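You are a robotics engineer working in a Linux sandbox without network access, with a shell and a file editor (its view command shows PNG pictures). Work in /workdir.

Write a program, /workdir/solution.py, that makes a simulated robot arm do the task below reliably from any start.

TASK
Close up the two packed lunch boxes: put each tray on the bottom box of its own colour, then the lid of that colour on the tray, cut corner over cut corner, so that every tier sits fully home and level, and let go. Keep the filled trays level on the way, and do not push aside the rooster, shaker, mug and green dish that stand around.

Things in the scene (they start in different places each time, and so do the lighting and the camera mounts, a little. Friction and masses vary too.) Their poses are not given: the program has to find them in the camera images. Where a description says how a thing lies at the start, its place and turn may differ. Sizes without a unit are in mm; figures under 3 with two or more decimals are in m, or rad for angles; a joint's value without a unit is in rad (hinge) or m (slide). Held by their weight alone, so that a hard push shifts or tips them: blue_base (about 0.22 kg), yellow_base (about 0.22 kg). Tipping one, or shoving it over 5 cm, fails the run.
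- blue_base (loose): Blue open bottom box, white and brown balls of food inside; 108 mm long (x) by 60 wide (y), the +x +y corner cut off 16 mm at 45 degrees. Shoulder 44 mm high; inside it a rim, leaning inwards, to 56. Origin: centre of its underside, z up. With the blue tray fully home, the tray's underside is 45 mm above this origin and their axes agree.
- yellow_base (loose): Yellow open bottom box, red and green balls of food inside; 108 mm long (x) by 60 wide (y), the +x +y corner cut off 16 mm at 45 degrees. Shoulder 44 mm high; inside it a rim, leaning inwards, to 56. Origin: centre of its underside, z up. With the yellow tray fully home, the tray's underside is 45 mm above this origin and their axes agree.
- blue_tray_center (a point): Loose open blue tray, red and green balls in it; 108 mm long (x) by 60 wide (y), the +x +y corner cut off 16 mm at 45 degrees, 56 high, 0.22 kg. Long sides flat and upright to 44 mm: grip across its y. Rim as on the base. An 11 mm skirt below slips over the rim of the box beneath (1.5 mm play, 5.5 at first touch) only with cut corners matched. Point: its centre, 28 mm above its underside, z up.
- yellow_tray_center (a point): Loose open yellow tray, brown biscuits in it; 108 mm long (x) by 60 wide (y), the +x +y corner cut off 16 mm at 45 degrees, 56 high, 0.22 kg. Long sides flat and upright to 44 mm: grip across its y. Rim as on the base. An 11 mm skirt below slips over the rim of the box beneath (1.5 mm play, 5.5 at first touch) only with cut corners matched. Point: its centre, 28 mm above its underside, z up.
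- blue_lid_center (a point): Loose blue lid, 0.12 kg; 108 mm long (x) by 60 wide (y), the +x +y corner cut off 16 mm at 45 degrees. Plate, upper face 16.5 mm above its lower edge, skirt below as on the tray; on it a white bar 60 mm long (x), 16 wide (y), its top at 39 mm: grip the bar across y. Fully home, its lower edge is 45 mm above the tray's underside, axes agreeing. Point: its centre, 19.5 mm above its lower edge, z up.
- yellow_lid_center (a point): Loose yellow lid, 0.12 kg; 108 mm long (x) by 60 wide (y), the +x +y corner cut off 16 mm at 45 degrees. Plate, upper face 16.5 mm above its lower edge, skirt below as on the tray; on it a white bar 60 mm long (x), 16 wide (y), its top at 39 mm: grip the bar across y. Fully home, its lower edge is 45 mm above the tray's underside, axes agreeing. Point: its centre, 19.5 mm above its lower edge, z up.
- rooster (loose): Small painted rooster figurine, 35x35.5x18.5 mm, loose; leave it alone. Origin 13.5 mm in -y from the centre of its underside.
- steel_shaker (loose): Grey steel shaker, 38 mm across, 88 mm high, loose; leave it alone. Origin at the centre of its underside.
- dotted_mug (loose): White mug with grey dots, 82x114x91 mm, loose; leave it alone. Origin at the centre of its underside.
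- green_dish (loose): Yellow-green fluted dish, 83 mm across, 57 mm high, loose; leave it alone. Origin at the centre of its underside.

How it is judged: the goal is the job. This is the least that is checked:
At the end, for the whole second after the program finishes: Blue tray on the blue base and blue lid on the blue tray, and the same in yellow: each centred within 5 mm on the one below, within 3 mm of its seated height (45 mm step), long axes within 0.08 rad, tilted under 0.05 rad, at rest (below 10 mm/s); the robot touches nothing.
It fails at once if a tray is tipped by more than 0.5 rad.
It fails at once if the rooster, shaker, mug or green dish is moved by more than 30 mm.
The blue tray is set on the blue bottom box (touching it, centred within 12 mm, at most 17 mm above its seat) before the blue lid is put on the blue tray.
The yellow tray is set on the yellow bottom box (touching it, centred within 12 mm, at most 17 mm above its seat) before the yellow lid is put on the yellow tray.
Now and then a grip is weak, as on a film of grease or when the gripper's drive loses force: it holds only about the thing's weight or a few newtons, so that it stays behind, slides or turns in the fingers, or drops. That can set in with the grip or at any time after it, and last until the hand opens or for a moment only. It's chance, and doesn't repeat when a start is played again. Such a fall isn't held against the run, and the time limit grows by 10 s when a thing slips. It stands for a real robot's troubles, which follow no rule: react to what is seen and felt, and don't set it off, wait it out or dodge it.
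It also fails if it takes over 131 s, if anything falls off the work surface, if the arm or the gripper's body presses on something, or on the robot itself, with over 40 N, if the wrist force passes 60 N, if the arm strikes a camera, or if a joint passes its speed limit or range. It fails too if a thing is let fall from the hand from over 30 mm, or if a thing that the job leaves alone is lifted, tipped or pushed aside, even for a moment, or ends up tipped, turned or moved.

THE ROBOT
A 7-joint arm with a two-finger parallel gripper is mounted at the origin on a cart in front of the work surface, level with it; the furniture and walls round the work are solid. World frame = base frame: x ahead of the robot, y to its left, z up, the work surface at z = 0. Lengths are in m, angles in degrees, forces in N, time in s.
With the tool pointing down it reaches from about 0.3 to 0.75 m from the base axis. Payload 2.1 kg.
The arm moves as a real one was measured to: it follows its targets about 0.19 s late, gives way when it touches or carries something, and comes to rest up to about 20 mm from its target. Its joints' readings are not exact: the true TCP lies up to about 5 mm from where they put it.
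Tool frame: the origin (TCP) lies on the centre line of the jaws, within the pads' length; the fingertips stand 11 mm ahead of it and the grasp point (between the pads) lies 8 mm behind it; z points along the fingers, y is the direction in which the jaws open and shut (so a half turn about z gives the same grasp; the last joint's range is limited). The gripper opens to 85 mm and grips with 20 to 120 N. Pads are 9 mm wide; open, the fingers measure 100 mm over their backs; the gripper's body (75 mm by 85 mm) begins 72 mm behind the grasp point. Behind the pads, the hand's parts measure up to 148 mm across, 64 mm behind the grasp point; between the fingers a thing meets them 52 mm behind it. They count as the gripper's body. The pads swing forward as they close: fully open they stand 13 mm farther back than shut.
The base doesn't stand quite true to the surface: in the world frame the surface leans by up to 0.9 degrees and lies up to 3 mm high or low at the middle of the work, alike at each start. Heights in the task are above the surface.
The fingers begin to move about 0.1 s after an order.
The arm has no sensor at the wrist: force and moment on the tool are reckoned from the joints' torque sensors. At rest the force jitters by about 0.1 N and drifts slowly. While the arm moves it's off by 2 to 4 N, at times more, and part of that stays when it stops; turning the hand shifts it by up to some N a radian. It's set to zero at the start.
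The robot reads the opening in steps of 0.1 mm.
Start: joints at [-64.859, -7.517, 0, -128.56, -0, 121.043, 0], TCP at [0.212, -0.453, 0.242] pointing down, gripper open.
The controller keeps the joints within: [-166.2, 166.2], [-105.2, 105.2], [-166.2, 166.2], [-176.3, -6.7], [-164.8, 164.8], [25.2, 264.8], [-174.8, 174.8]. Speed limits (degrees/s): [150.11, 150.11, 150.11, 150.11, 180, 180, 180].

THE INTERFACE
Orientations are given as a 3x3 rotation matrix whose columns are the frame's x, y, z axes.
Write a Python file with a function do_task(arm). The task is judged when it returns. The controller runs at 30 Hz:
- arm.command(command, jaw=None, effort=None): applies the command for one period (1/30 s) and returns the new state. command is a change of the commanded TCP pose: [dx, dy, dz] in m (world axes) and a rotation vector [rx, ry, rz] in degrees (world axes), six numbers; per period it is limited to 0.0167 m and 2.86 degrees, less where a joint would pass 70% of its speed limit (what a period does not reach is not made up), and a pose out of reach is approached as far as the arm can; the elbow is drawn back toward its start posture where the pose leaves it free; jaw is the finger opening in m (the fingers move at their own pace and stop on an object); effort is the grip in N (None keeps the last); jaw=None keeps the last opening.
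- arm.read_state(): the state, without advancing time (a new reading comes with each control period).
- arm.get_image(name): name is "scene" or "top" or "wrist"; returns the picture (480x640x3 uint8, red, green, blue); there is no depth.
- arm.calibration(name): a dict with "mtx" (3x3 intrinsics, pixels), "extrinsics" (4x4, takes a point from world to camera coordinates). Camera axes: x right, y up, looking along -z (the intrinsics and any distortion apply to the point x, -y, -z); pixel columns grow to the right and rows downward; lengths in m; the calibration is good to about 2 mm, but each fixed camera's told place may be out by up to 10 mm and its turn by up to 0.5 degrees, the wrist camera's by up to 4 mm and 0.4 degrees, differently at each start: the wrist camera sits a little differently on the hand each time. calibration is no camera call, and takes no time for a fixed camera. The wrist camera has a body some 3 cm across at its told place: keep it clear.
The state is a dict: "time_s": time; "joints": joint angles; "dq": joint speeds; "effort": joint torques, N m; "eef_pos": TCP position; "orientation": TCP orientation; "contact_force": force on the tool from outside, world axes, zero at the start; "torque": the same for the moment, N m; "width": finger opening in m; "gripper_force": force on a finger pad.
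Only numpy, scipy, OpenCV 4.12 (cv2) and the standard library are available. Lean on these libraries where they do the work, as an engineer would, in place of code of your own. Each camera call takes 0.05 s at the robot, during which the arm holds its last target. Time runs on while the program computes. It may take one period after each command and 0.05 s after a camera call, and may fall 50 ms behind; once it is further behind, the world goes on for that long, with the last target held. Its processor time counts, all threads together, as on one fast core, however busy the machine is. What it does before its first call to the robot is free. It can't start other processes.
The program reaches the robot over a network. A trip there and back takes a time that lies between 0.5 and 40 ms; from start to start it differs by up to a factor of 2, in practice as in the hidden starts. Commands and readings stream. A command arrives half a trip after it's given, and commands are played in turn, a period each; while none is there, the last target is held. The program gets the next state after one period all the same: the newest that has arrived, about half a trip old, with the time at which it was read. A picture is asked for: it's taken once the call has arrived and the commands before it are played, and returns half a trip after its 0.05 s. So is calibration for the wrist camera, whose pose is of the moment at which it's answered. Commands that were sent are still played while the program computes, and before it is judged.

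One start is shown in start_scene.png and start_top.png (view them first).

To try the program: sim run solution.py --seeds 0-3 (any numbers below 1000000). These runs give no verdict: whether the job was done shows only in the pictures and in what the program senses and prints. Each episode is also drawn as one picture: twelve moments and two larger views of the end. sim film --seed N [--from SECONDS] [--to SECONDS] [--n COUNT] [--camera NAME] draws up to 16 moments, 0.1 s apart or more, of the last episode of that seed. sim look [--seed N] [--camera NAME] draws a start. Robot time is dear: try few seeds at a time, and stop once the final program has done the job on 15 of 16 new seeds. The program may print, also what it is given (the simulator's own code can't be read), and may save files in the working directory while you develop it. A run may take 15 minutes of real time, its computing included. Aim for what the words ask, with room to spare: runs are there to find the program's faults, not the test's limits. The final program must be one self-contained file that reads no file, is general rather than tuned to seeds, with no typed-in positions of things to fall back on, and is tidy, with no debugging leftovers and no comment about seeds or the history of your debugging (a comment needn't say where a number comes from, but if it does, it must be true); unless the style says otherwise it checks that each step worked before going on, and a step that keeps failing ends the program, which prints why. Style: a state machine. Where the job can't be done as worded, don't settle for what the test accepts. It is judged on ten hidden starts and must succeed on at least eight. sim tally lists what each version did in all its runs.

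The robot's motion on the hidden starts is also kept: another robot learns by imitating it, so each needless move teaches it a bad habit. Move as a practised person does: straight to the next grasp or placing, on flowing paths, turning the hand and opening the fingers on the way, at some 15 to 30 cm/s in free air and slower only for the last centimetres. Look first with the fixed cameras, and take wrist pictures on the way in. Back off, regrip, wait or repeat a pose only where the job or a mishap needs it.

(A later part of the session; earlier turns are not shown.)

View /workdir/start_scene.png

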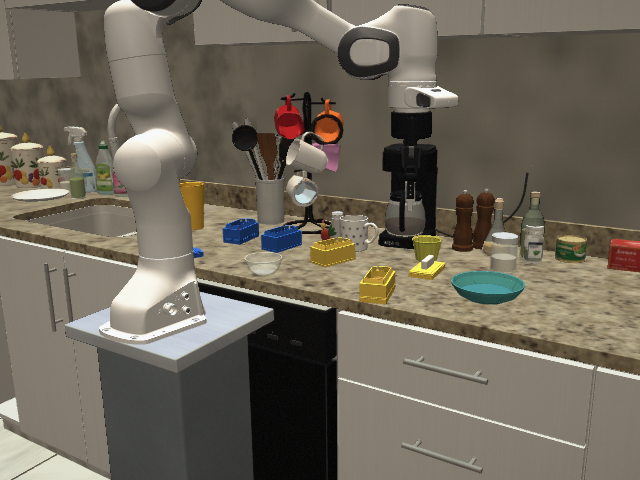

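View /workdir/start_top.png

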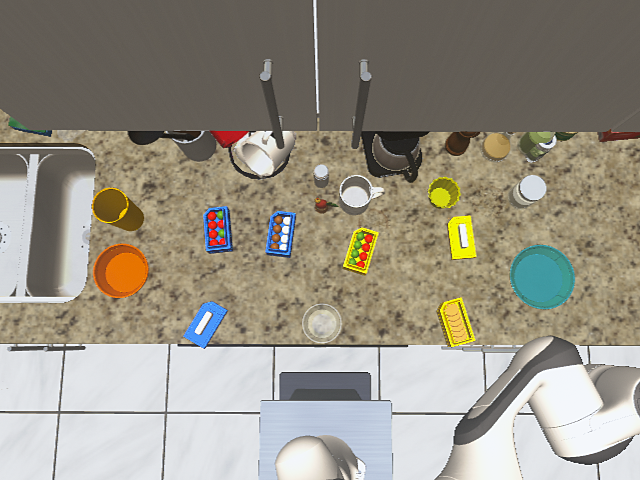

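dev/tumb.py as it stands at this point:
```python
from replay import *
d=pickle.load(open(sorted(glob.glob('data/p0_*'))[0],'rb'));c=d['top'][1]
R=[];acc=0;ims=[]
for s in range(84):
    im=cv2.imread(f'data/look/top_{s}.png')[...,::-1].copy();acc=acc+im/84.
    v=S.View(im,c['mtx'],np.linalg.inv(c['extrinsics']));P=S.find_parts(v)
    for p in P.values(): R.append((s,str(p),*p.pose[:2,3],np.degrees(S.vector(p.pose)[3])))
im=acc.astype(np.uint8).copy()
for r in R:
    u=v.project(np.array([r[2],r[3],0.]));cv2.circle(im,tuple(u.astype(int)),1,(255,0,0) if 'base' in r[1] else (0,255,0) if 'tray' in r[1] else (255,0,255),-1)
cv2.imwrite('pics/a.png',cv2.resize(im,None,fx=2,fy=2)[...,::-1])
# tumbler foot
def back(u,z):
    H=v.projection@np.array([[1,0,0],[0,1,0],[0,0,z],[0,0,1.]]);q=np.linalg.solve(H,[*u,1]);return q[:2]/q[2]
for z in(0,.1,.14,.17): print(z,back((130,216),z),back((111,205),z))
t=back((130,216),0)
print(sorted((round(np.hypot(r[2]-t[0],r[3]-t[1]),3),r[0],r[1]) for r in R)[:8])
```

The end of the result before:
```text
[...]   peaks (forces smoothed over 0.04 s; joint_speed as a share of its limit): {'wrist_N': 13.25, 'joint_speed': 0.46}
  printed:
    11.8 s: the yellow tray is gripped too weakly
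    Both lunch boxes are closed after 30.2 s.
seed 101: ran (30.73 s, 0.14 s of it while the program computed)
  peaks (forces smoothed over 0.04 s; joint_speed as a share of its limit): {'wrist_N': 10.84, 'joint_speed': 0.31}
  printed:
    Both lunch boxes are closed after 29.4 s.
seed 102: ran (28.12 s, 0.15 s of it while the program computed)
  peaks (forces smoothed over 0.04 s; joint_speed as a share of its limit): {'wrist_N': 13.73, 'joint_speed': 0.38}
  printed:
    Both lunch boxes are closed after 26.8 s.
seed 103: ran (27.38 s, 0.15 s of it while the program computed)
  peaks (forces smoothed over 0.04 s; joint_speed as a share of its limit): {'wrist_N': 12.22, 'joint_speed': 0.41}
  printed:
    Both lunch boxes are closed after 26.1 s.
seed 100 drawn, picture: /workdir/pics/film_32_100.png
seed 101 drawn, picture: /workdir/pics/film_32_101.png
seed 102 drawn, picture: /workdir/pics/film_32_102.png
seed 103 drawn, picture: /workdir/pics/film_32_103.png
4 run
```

```bash
cd /workdir && cat > dev/ends.py <<'E'
import sys,glob,cv2,numpy as np
rows=[]
for s in sys.argv[1:]:
    f=sorted(glob.glob(f'pics/film_*_{s}.png'))[-1];im=cv2.imread(f)
    last=cv2.resize(im[450+90:450+170,900+90:900+230],(700,400),interpolation=cv2.INTER_CUBIC)
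    r=np.hstack([last,cv2.resize(im[675:],(1067,400))]);cv2.putText(r,s,(5,30),0,1,(0,255,0),2);rows.append(r)
cv2.imwrite('pics/a.png',np.vstack(rows))
E
python3 dev/ends.py 100 101 102 103
```

View /workdir/pics/a.png

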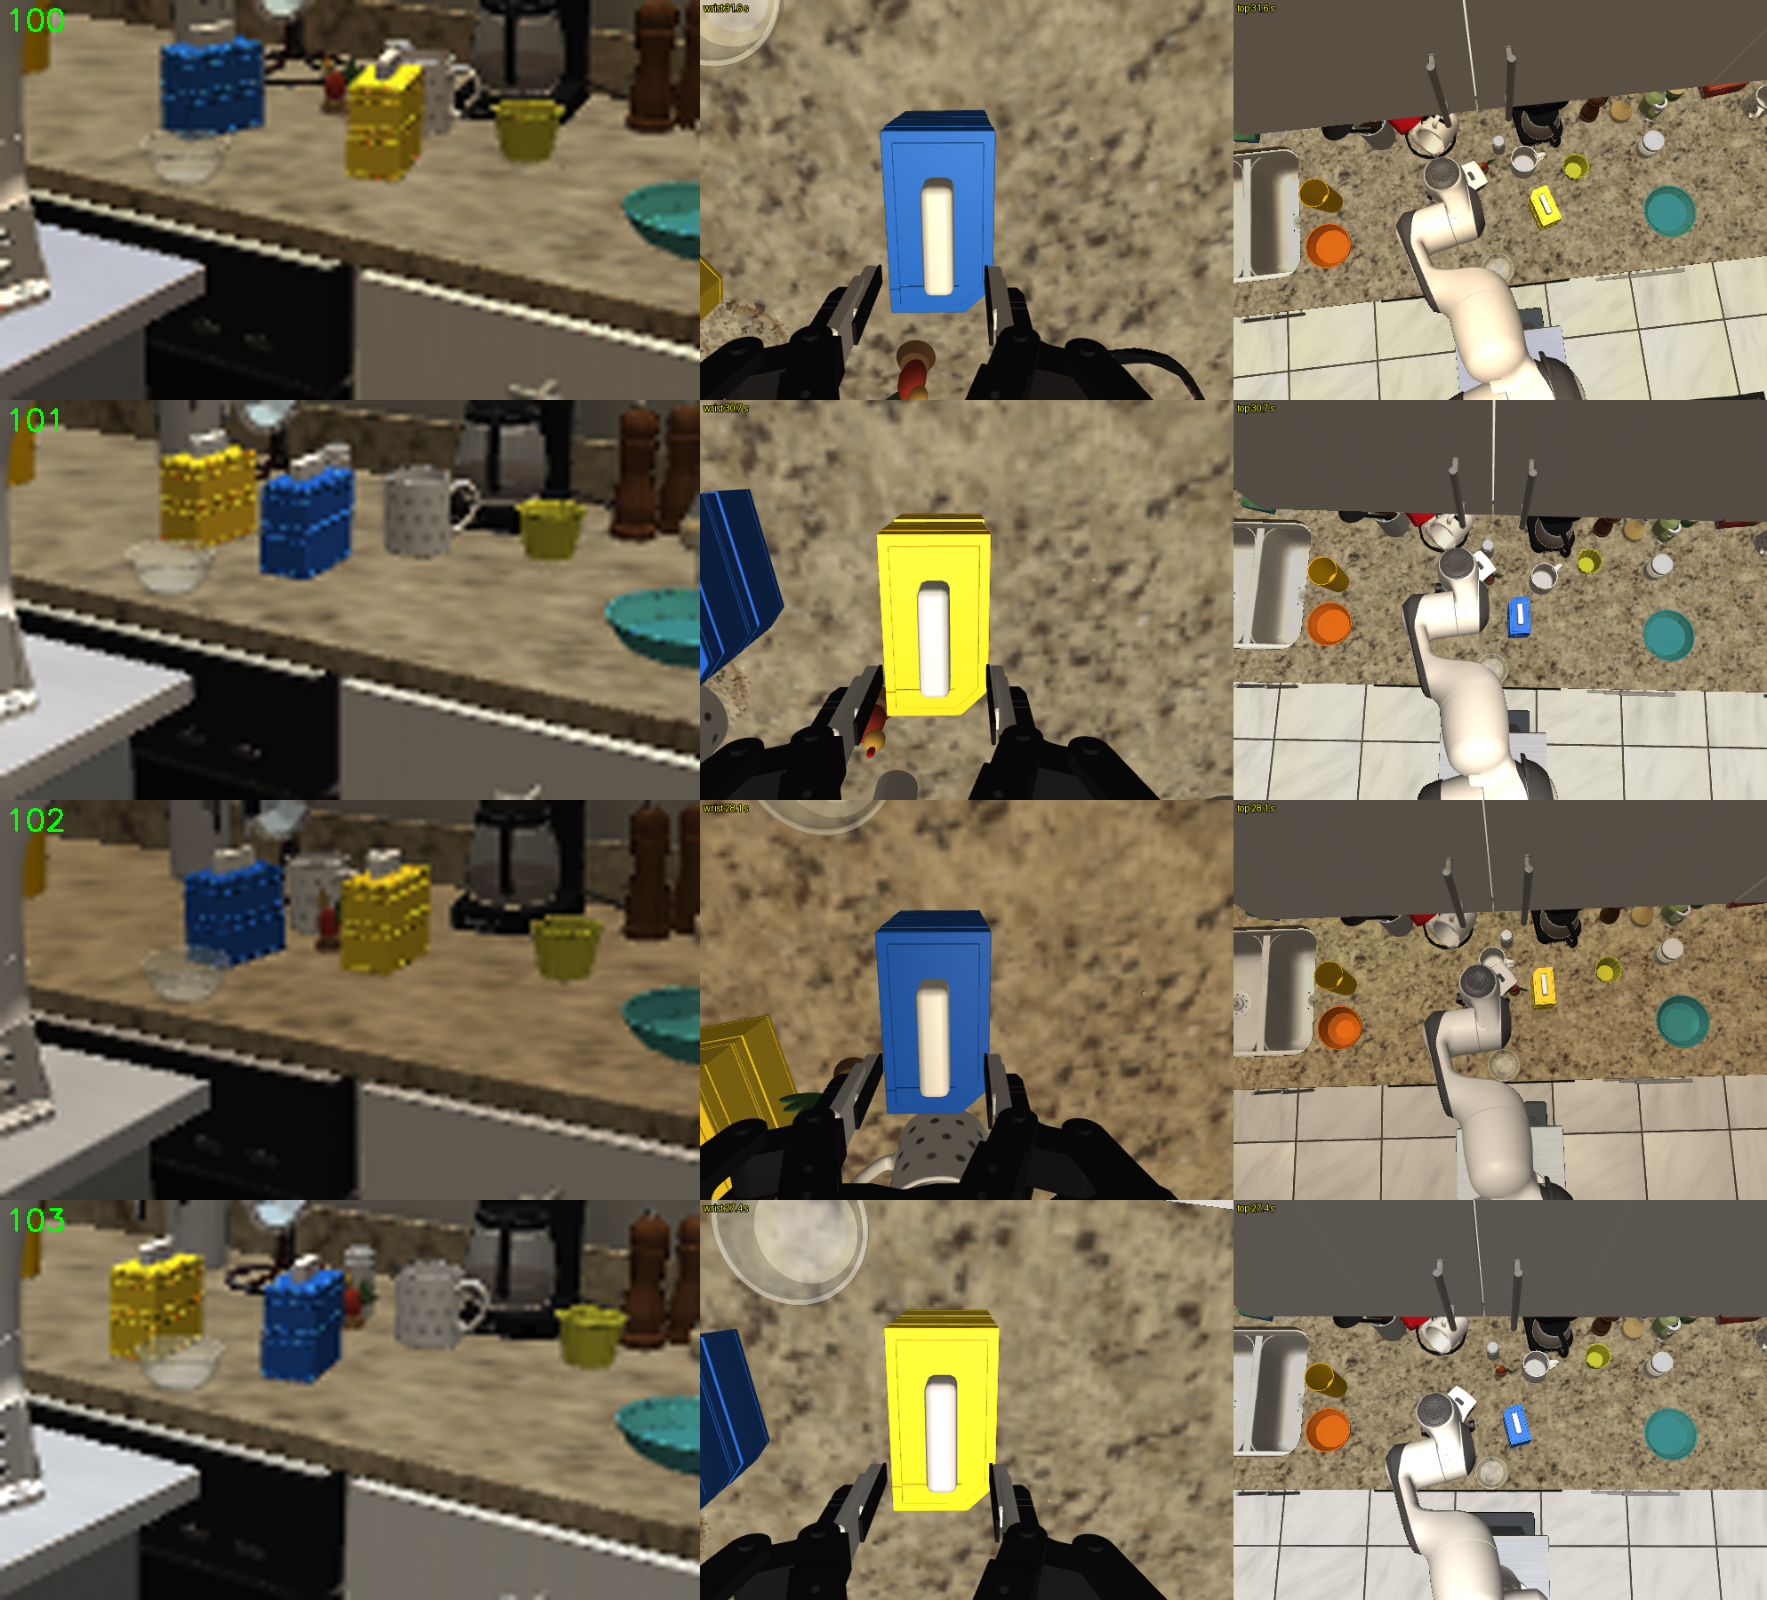

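```bash
cd /workdir && sim run solution.py --seeds 104-107 && python3 dev/ends.py 104 105 106 107
```

View /workdir/pics/a.png

```text
seed 104: ran (26.4 s, 0.17 s of it while the program computed)
  peaks (forces smoothed over 0.04 s; joint_speed as a share of its limit): {'wrist_N': 13.62, 'joint_speed': 0.35}
  printed:
    Both lunch boxes are closed after 25.1 s.
seed 105: ran (29.02 s, 0.15 s of it while the program computed)
  peaks (forces smoothed over 0.04 s; joint_speed as a share of its limit): {'wrist_N': 11.87, 'joint_speed': 0.37}
  printed:
    Both lunch boxes are closed after 27.7 s.
seed 106: ran (34.57 s, 0.17 s of it while the program computed)
  peaks (forces smoothed over 0.04 s; joint_speed as a share of its limit): {'wrist_N': 11.12, 'joint_speed': 0.28}
  printed:
    17.0 s: the yellow lid is gripped too weakly
    25.4 s: the blue lid is gripped too weakly
    25.7 s: the blue lid slipped out of the fingers
    Both lunch boxes are closed after 33.2 s.
seed 107: ran (30.82 s, 0.17 s of it while the program computed)
  peaks (forces smoothed over 0.04 s; joint_speed as a share of its limit): {'wrist_N': 9.33, 'joint_speed': 0.36}
  printed:
    Both lunch boxes are closed after 29.5 s.
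seed 104 drawn, picture: /workdir/pics/film_36_104.png
seed 105 drawn, picture: /workdir/pics/film_36_105.png
seed 106 drawn, picture: /workdir/pics/film_36_106.png
seed 107 drawn, picture: /workdir/pics/film_36_107.png
4 run
```

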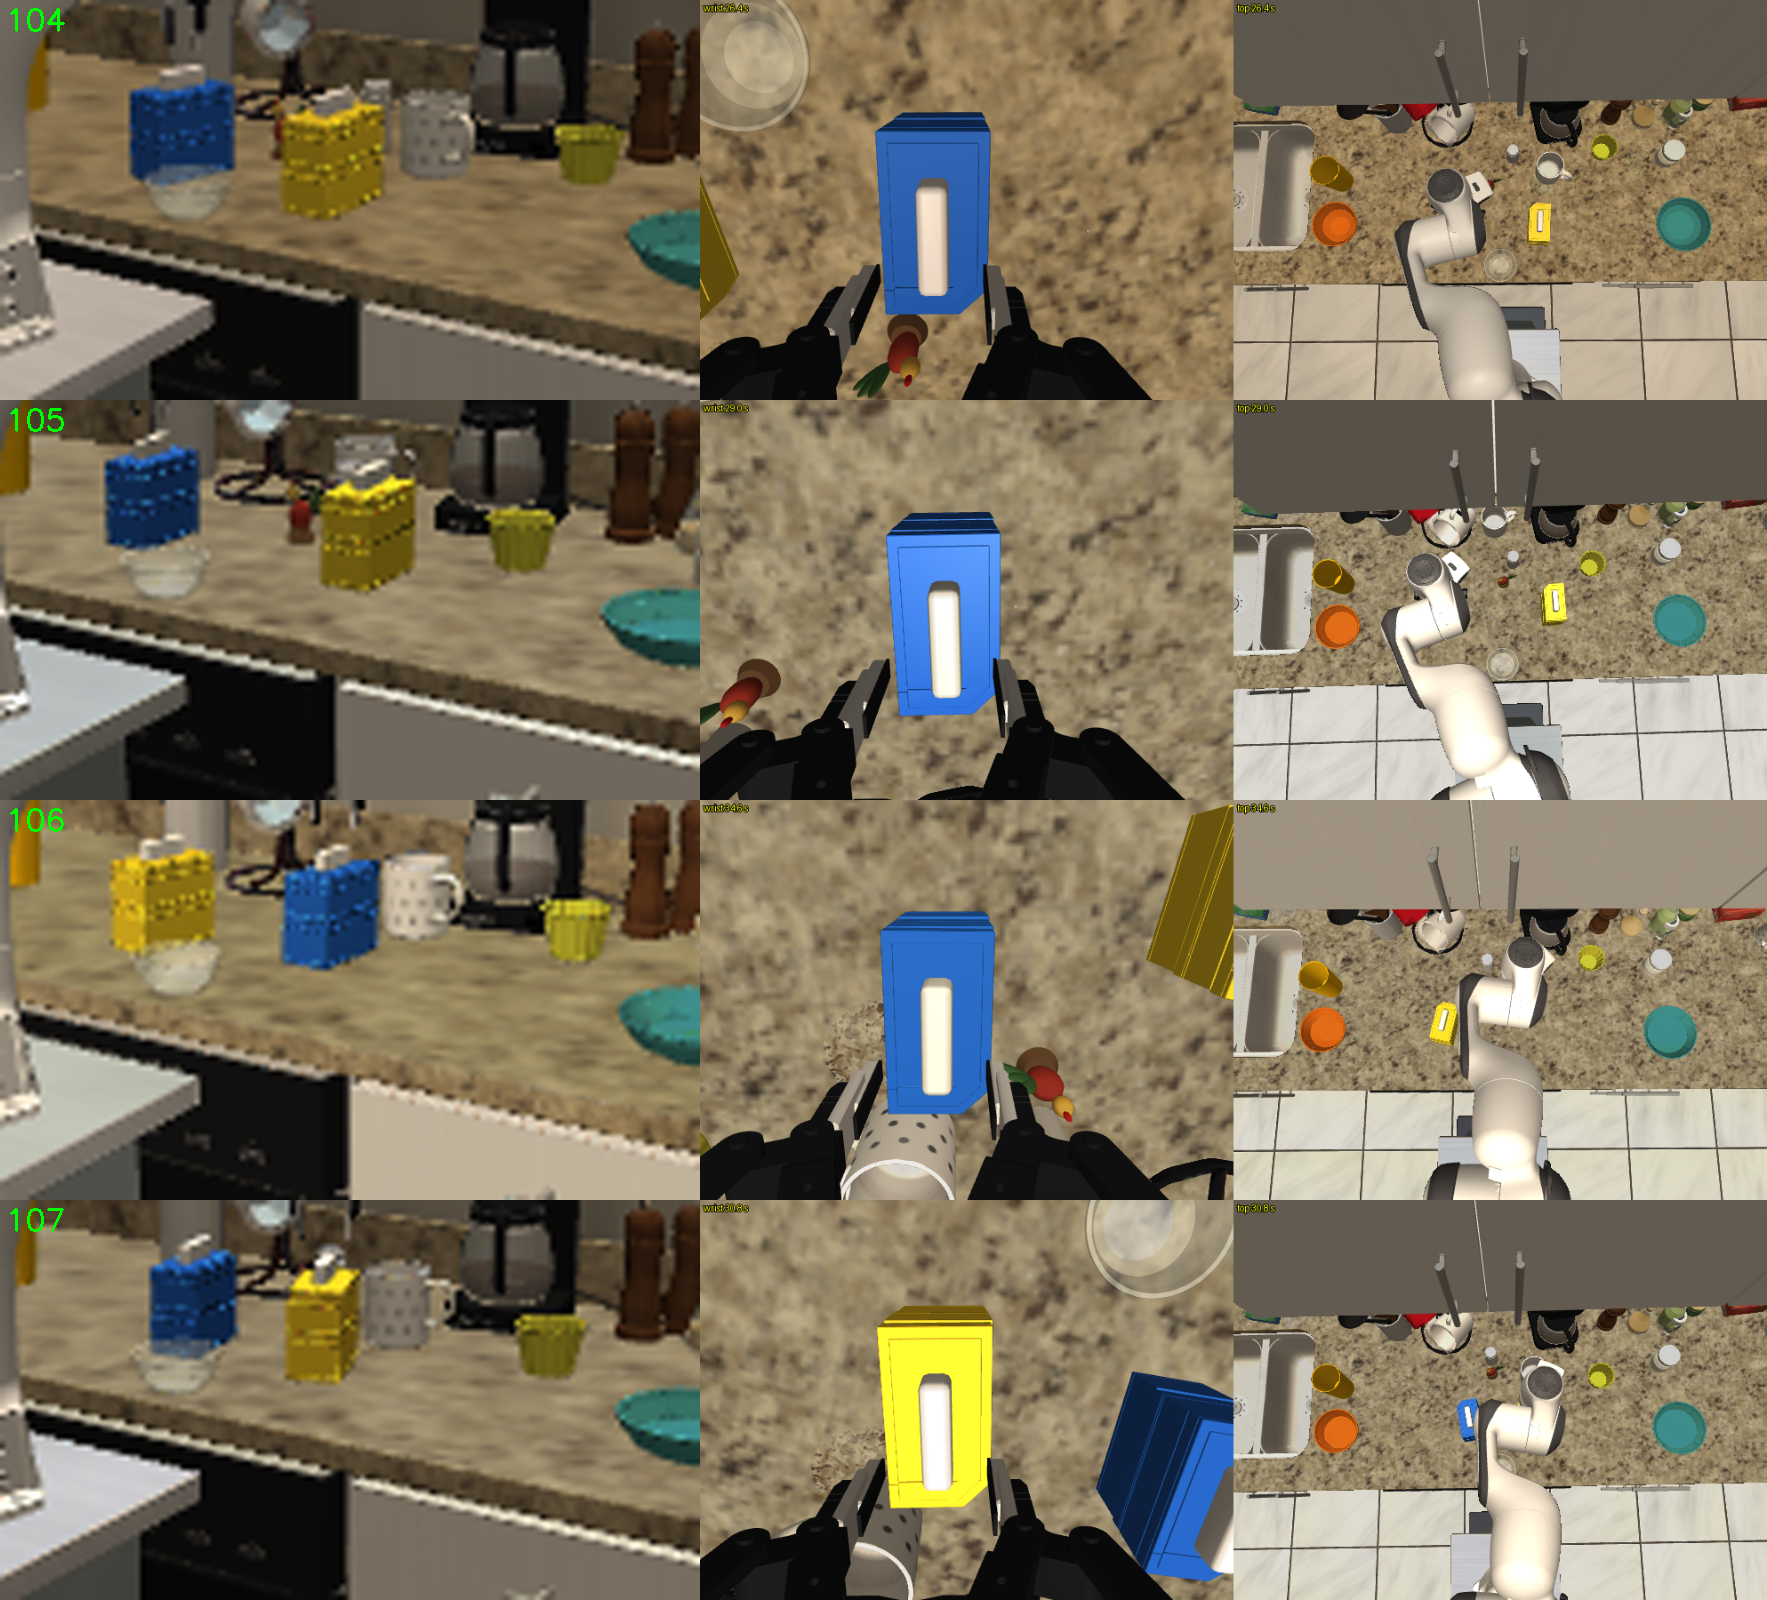

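```bash
cd /workdir && sim run solution.py --seeds 108-111 && python3 dev/ends.py 108 109 110 111
```

View /workdir/pics/a.png

```text
seed 108: ran (30.8 s, 0.17 s of it while the program computed)
  peaks (forces smoothed over 0.04 s; joint_speed as a share of its limit): {'wrist_N': 12.08, 'joint_speed': 0.38}
  printed:
    15.4 s: the yellow lid is gripped too weakly
    Both lunch boxes are closed after 29.5 s.
seed 109: ran (30.28 s, 0.12 s of it while the program computed)
  peaks (forces smoothed over 0.04 s; joint_speed as a share of its limit): {'wrist_N': 13.97, 'joint_speed': 0.37}
  printed:
    Both lunch boxes are closed after 29.0 s.
seed 110: ran (30.01 s, 0.13 s of it while the program computed)
  peaks (forces smoothed over 0.04 s; joint_speed as a share of its limit): {'wrist_N': 12.0, 'joint_speed': 0.4}
  printed:
    Both lunch boxes are closed after 28.7 s.
seed 111: ran (31.17 s, 0.14 s of it while the program computed)
  peaks (forces smoothed over 0.04 s; joint_speed as a share of its limit): {'wrist_N': 12.85, 'joint_speed': 0.33}
  printed:
    10.8 s: the blue lid is gripped too weakly
    Both lunch boxes are closed after 29.8 s.
seed 108 drawn, picture: /workdir/pics/film_40_108.png
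seed 109 drawn, picture: /workdir/pics/film_40_109.png
seed 110 drawn, picture: /workdir/pics/film_40_110.png
seed 111 drawn, picture: /workdir/pics/film_40_111.png
4 run
```

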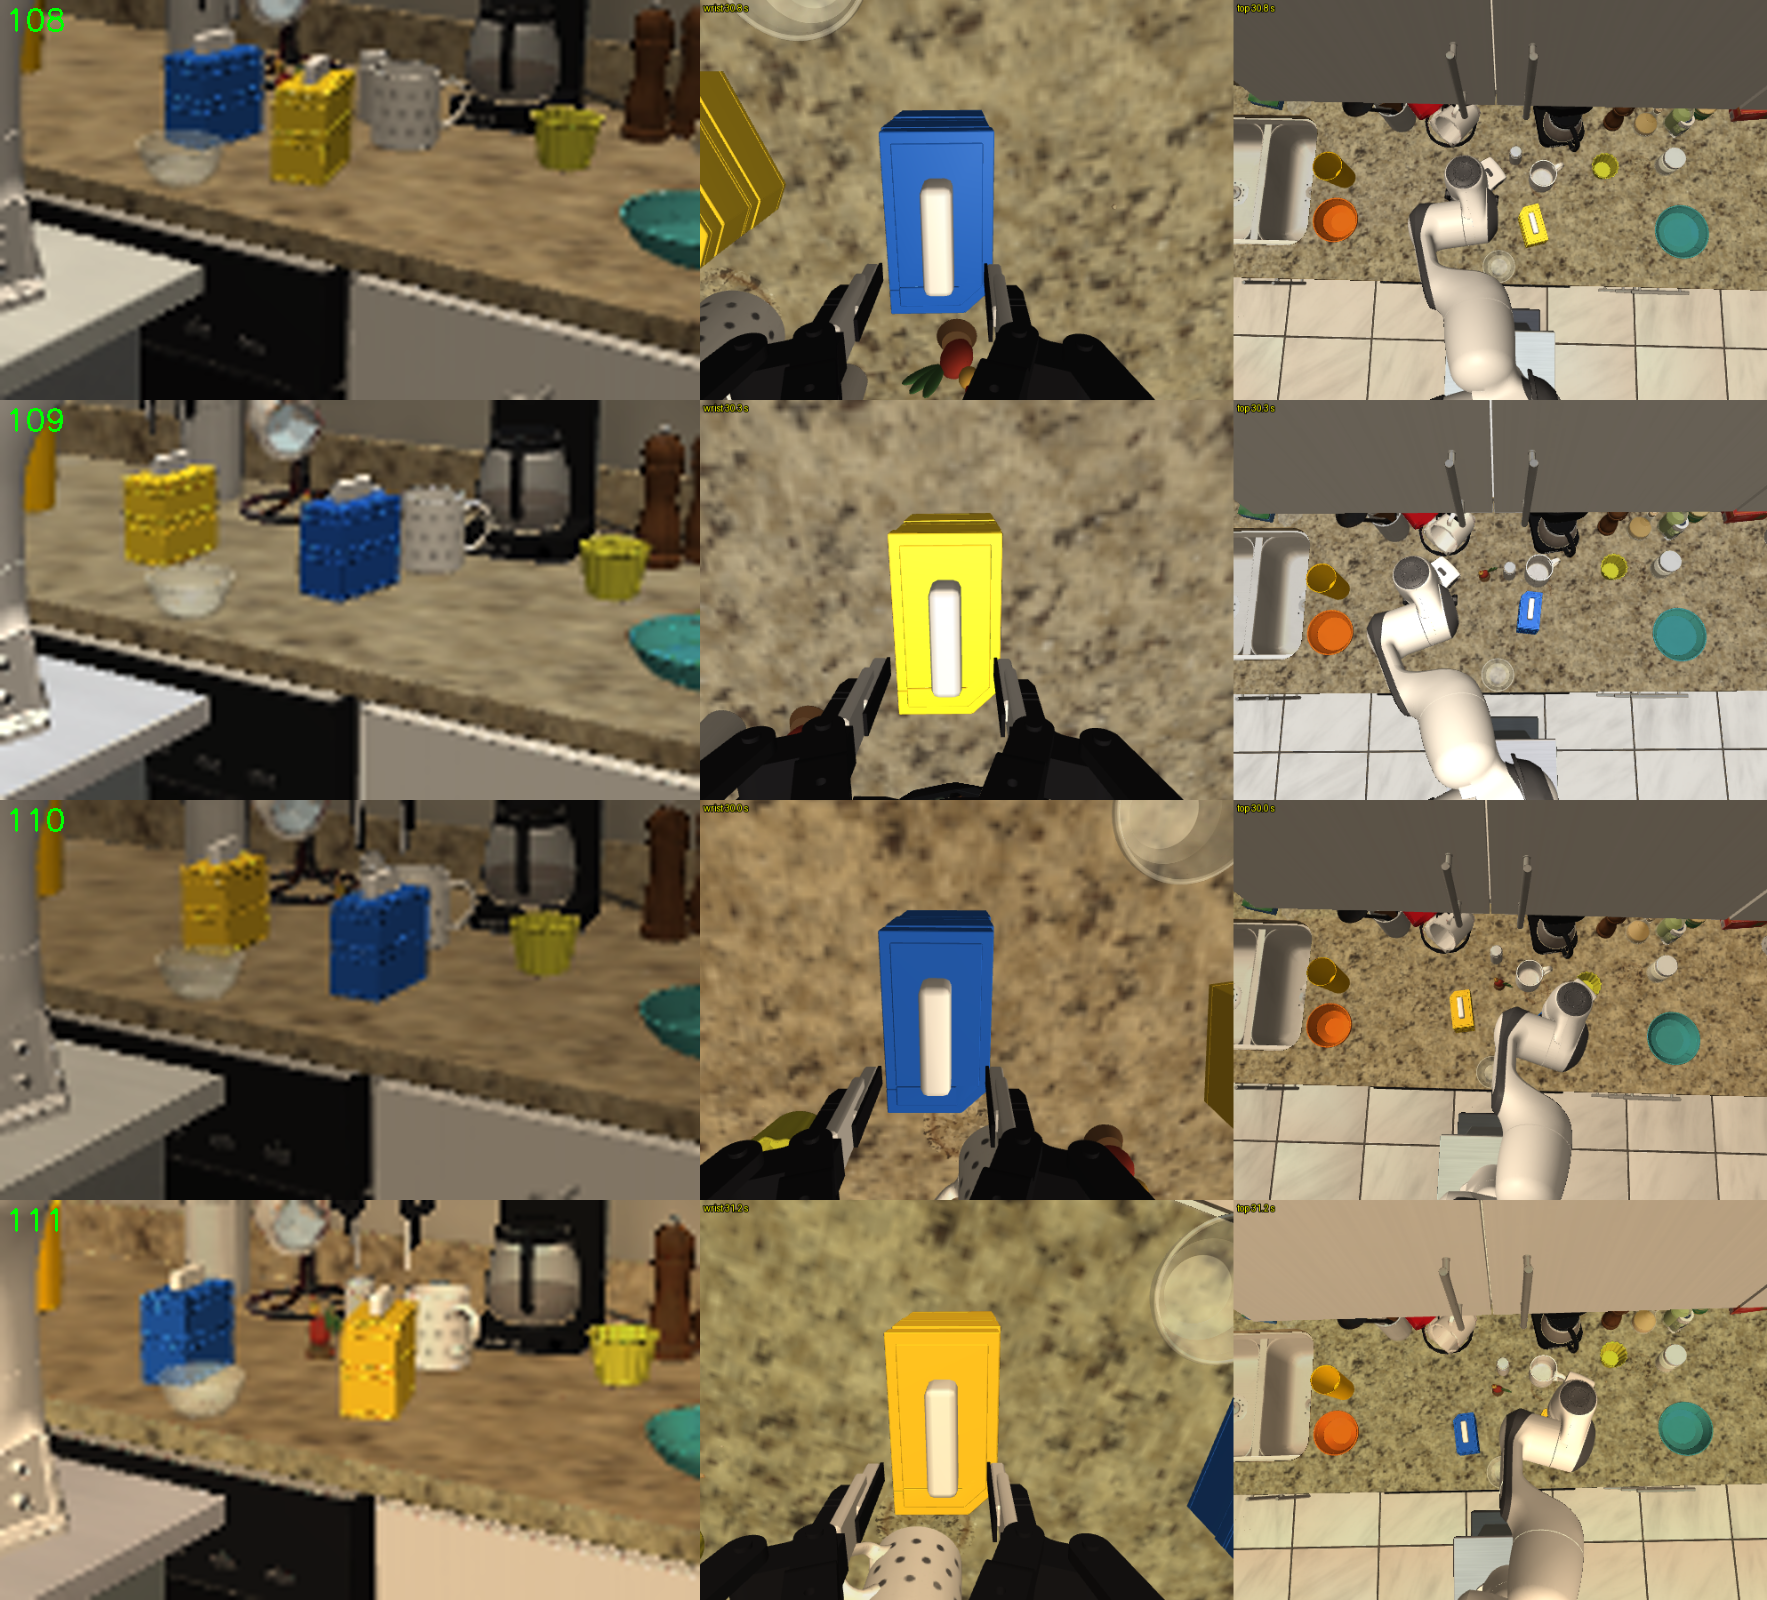

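```bash
cd /workdir && sim run solution.py --seeds 112-115 && python3 dev/ends.py 112 113 114 115; sim tally | tail -4
```

View /workdir/pics/a.png

```text
seed 112: ran (31.06 s, 0.26 s of it while the program computed)
  peaks (forces smoothed over 0.04 s; joint_speed as a share of its limit): {'wrist_N': 15.32, 'joint_speed': 0.5}
  printed:
    27.1 s: the yellow lid stuck 19 mm over its seat
    Both lunch boxes are closed after 29.7 s.
seed 113: ran (28.0 s, 0.15 s of it while the program computed)
  peaks (forces smoothed over 0.04 s; joint_speed as a share of its limit): {'wrist_N': 10.32, 'joint_speed': 0.3}
  printed:
    Both lunch boxes are closed after 26.7 s.
seed 114: ran (28.51 s, 0.12 s of it while the program computed)
  peaks (forces smoothed over 0.04 s; joint_speed as a share of its limit): {'wrist_N': 12.75, 'joint_speed': 0.37}
  printed:
    Both lunch boxes are closed after 27.2 s.
seed 115: ran (27.3 s, 0.15 s of it while the program computed)
  peaks (forces smoothed over 0.04 s; joint_speed as a share of its limit): {'wrist_N': 11.13, 'joint_speed': 0.33}
  printed:
    Both lunch boxes are closed after 26.0 s.
seed 112 drawn, picture: /workdir/pics/film_44_112.png
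seed 113 drawn, picture: /workdir/pics/film_44_113.png
seed 114 drawn, picture: /workdir/pics/film_44_114.png
seed 115 drawn, picture: /workdir/pics/film_44_115.png
4 run
version 11, dev/run.py: 3 runs, on seeds 18-20; peak wrist force 26 N, highest fall 45 mm, largest shift of a thing to be left alone 0 mm
version 12, dev/run.py: 1 runs, on seeds 61; peak wrist force 12 N, highest fall 0 mm, largest shift of a thing to be left alone 0 mm
version 13, dev/run.py: 2 runs, on seeds 21-22; peak wrist force 18 N, highest fall 31 mm, largest shift of a thing to be left alone 0 mm
version 14, solution.py as it stands: 16 runs, on seeds 100-115; peak wrist force 15 N, highest fall 0 mm, largest shift of a thing to be left alone 0 mm
```

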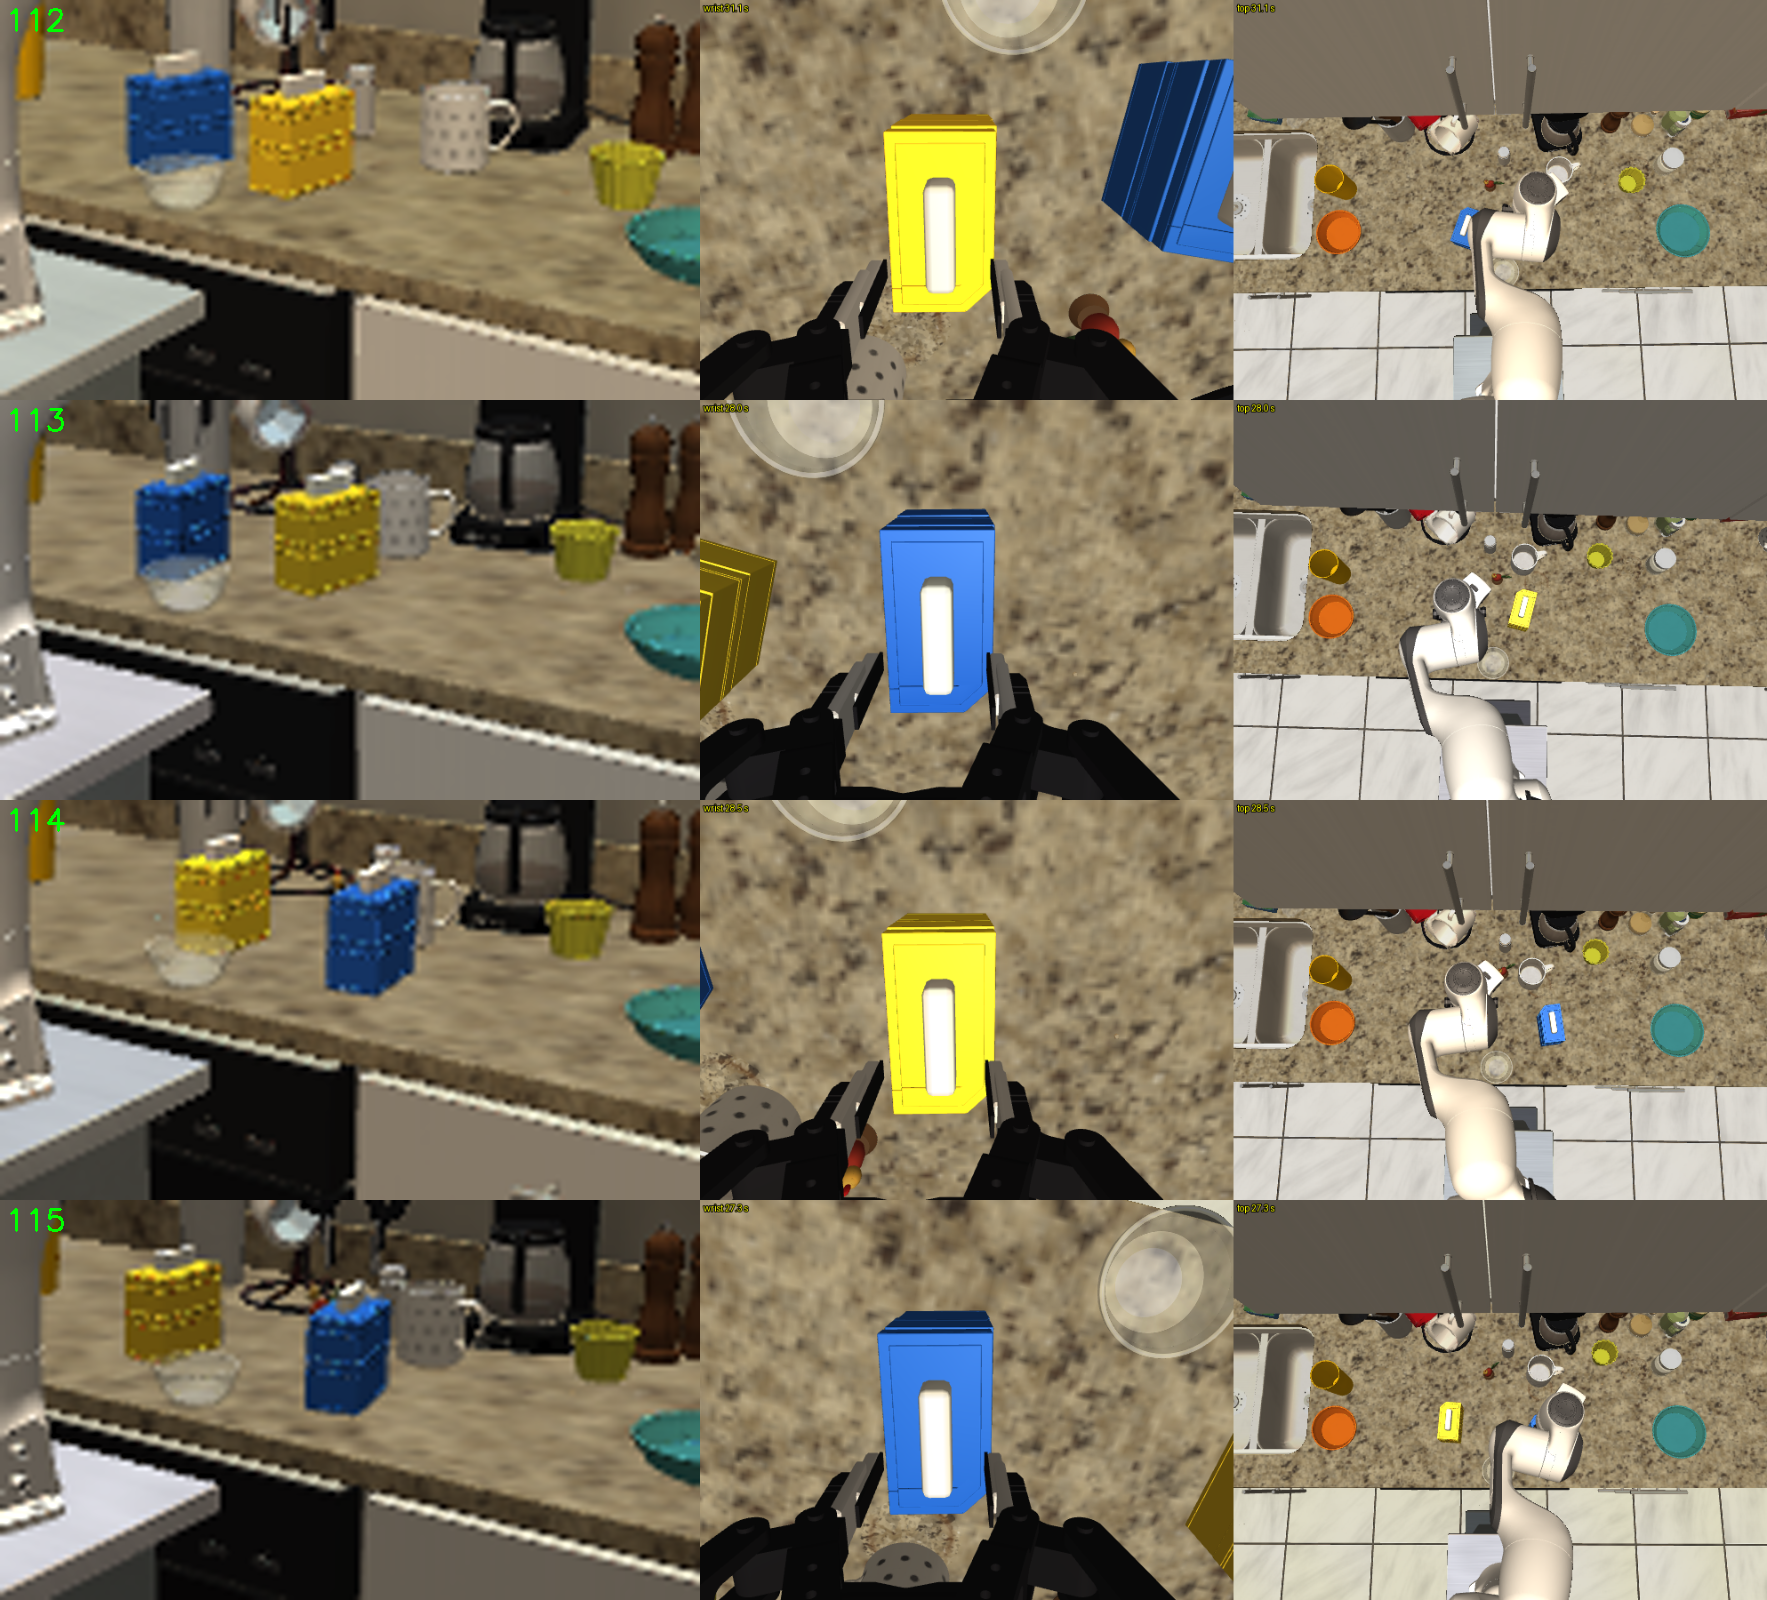

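```bash
cd /workdir && sim film --seed 112 --from 26.0 --to 29.0 --n 16 --camera wrist | tee /tmp/f.txt; cp $(grep -oE '/workdir/\S+\.png' /tmp/f.txt | tail -1) pics/a.png
```

View /workdir/pics/a.png

```text
picture: /workdir/pics/part_0_112.png
```

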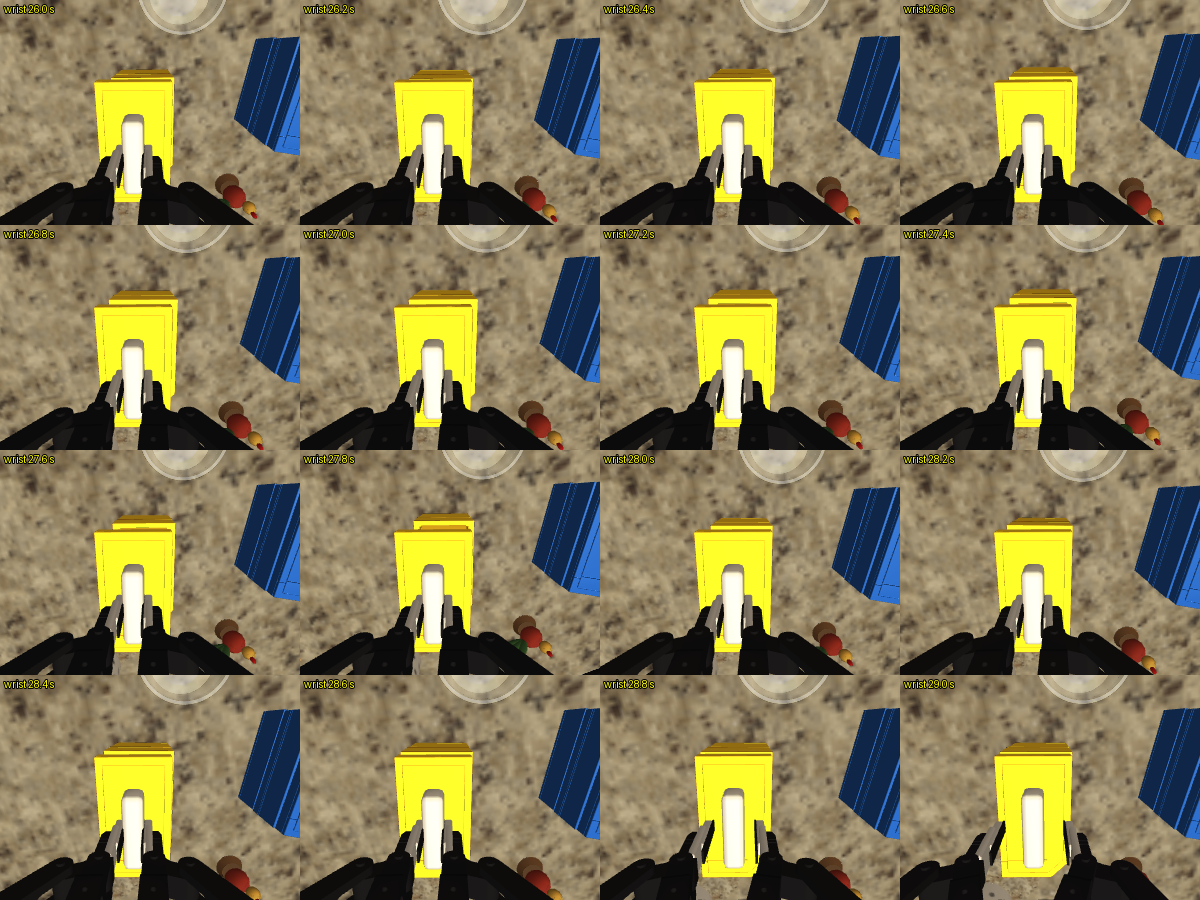

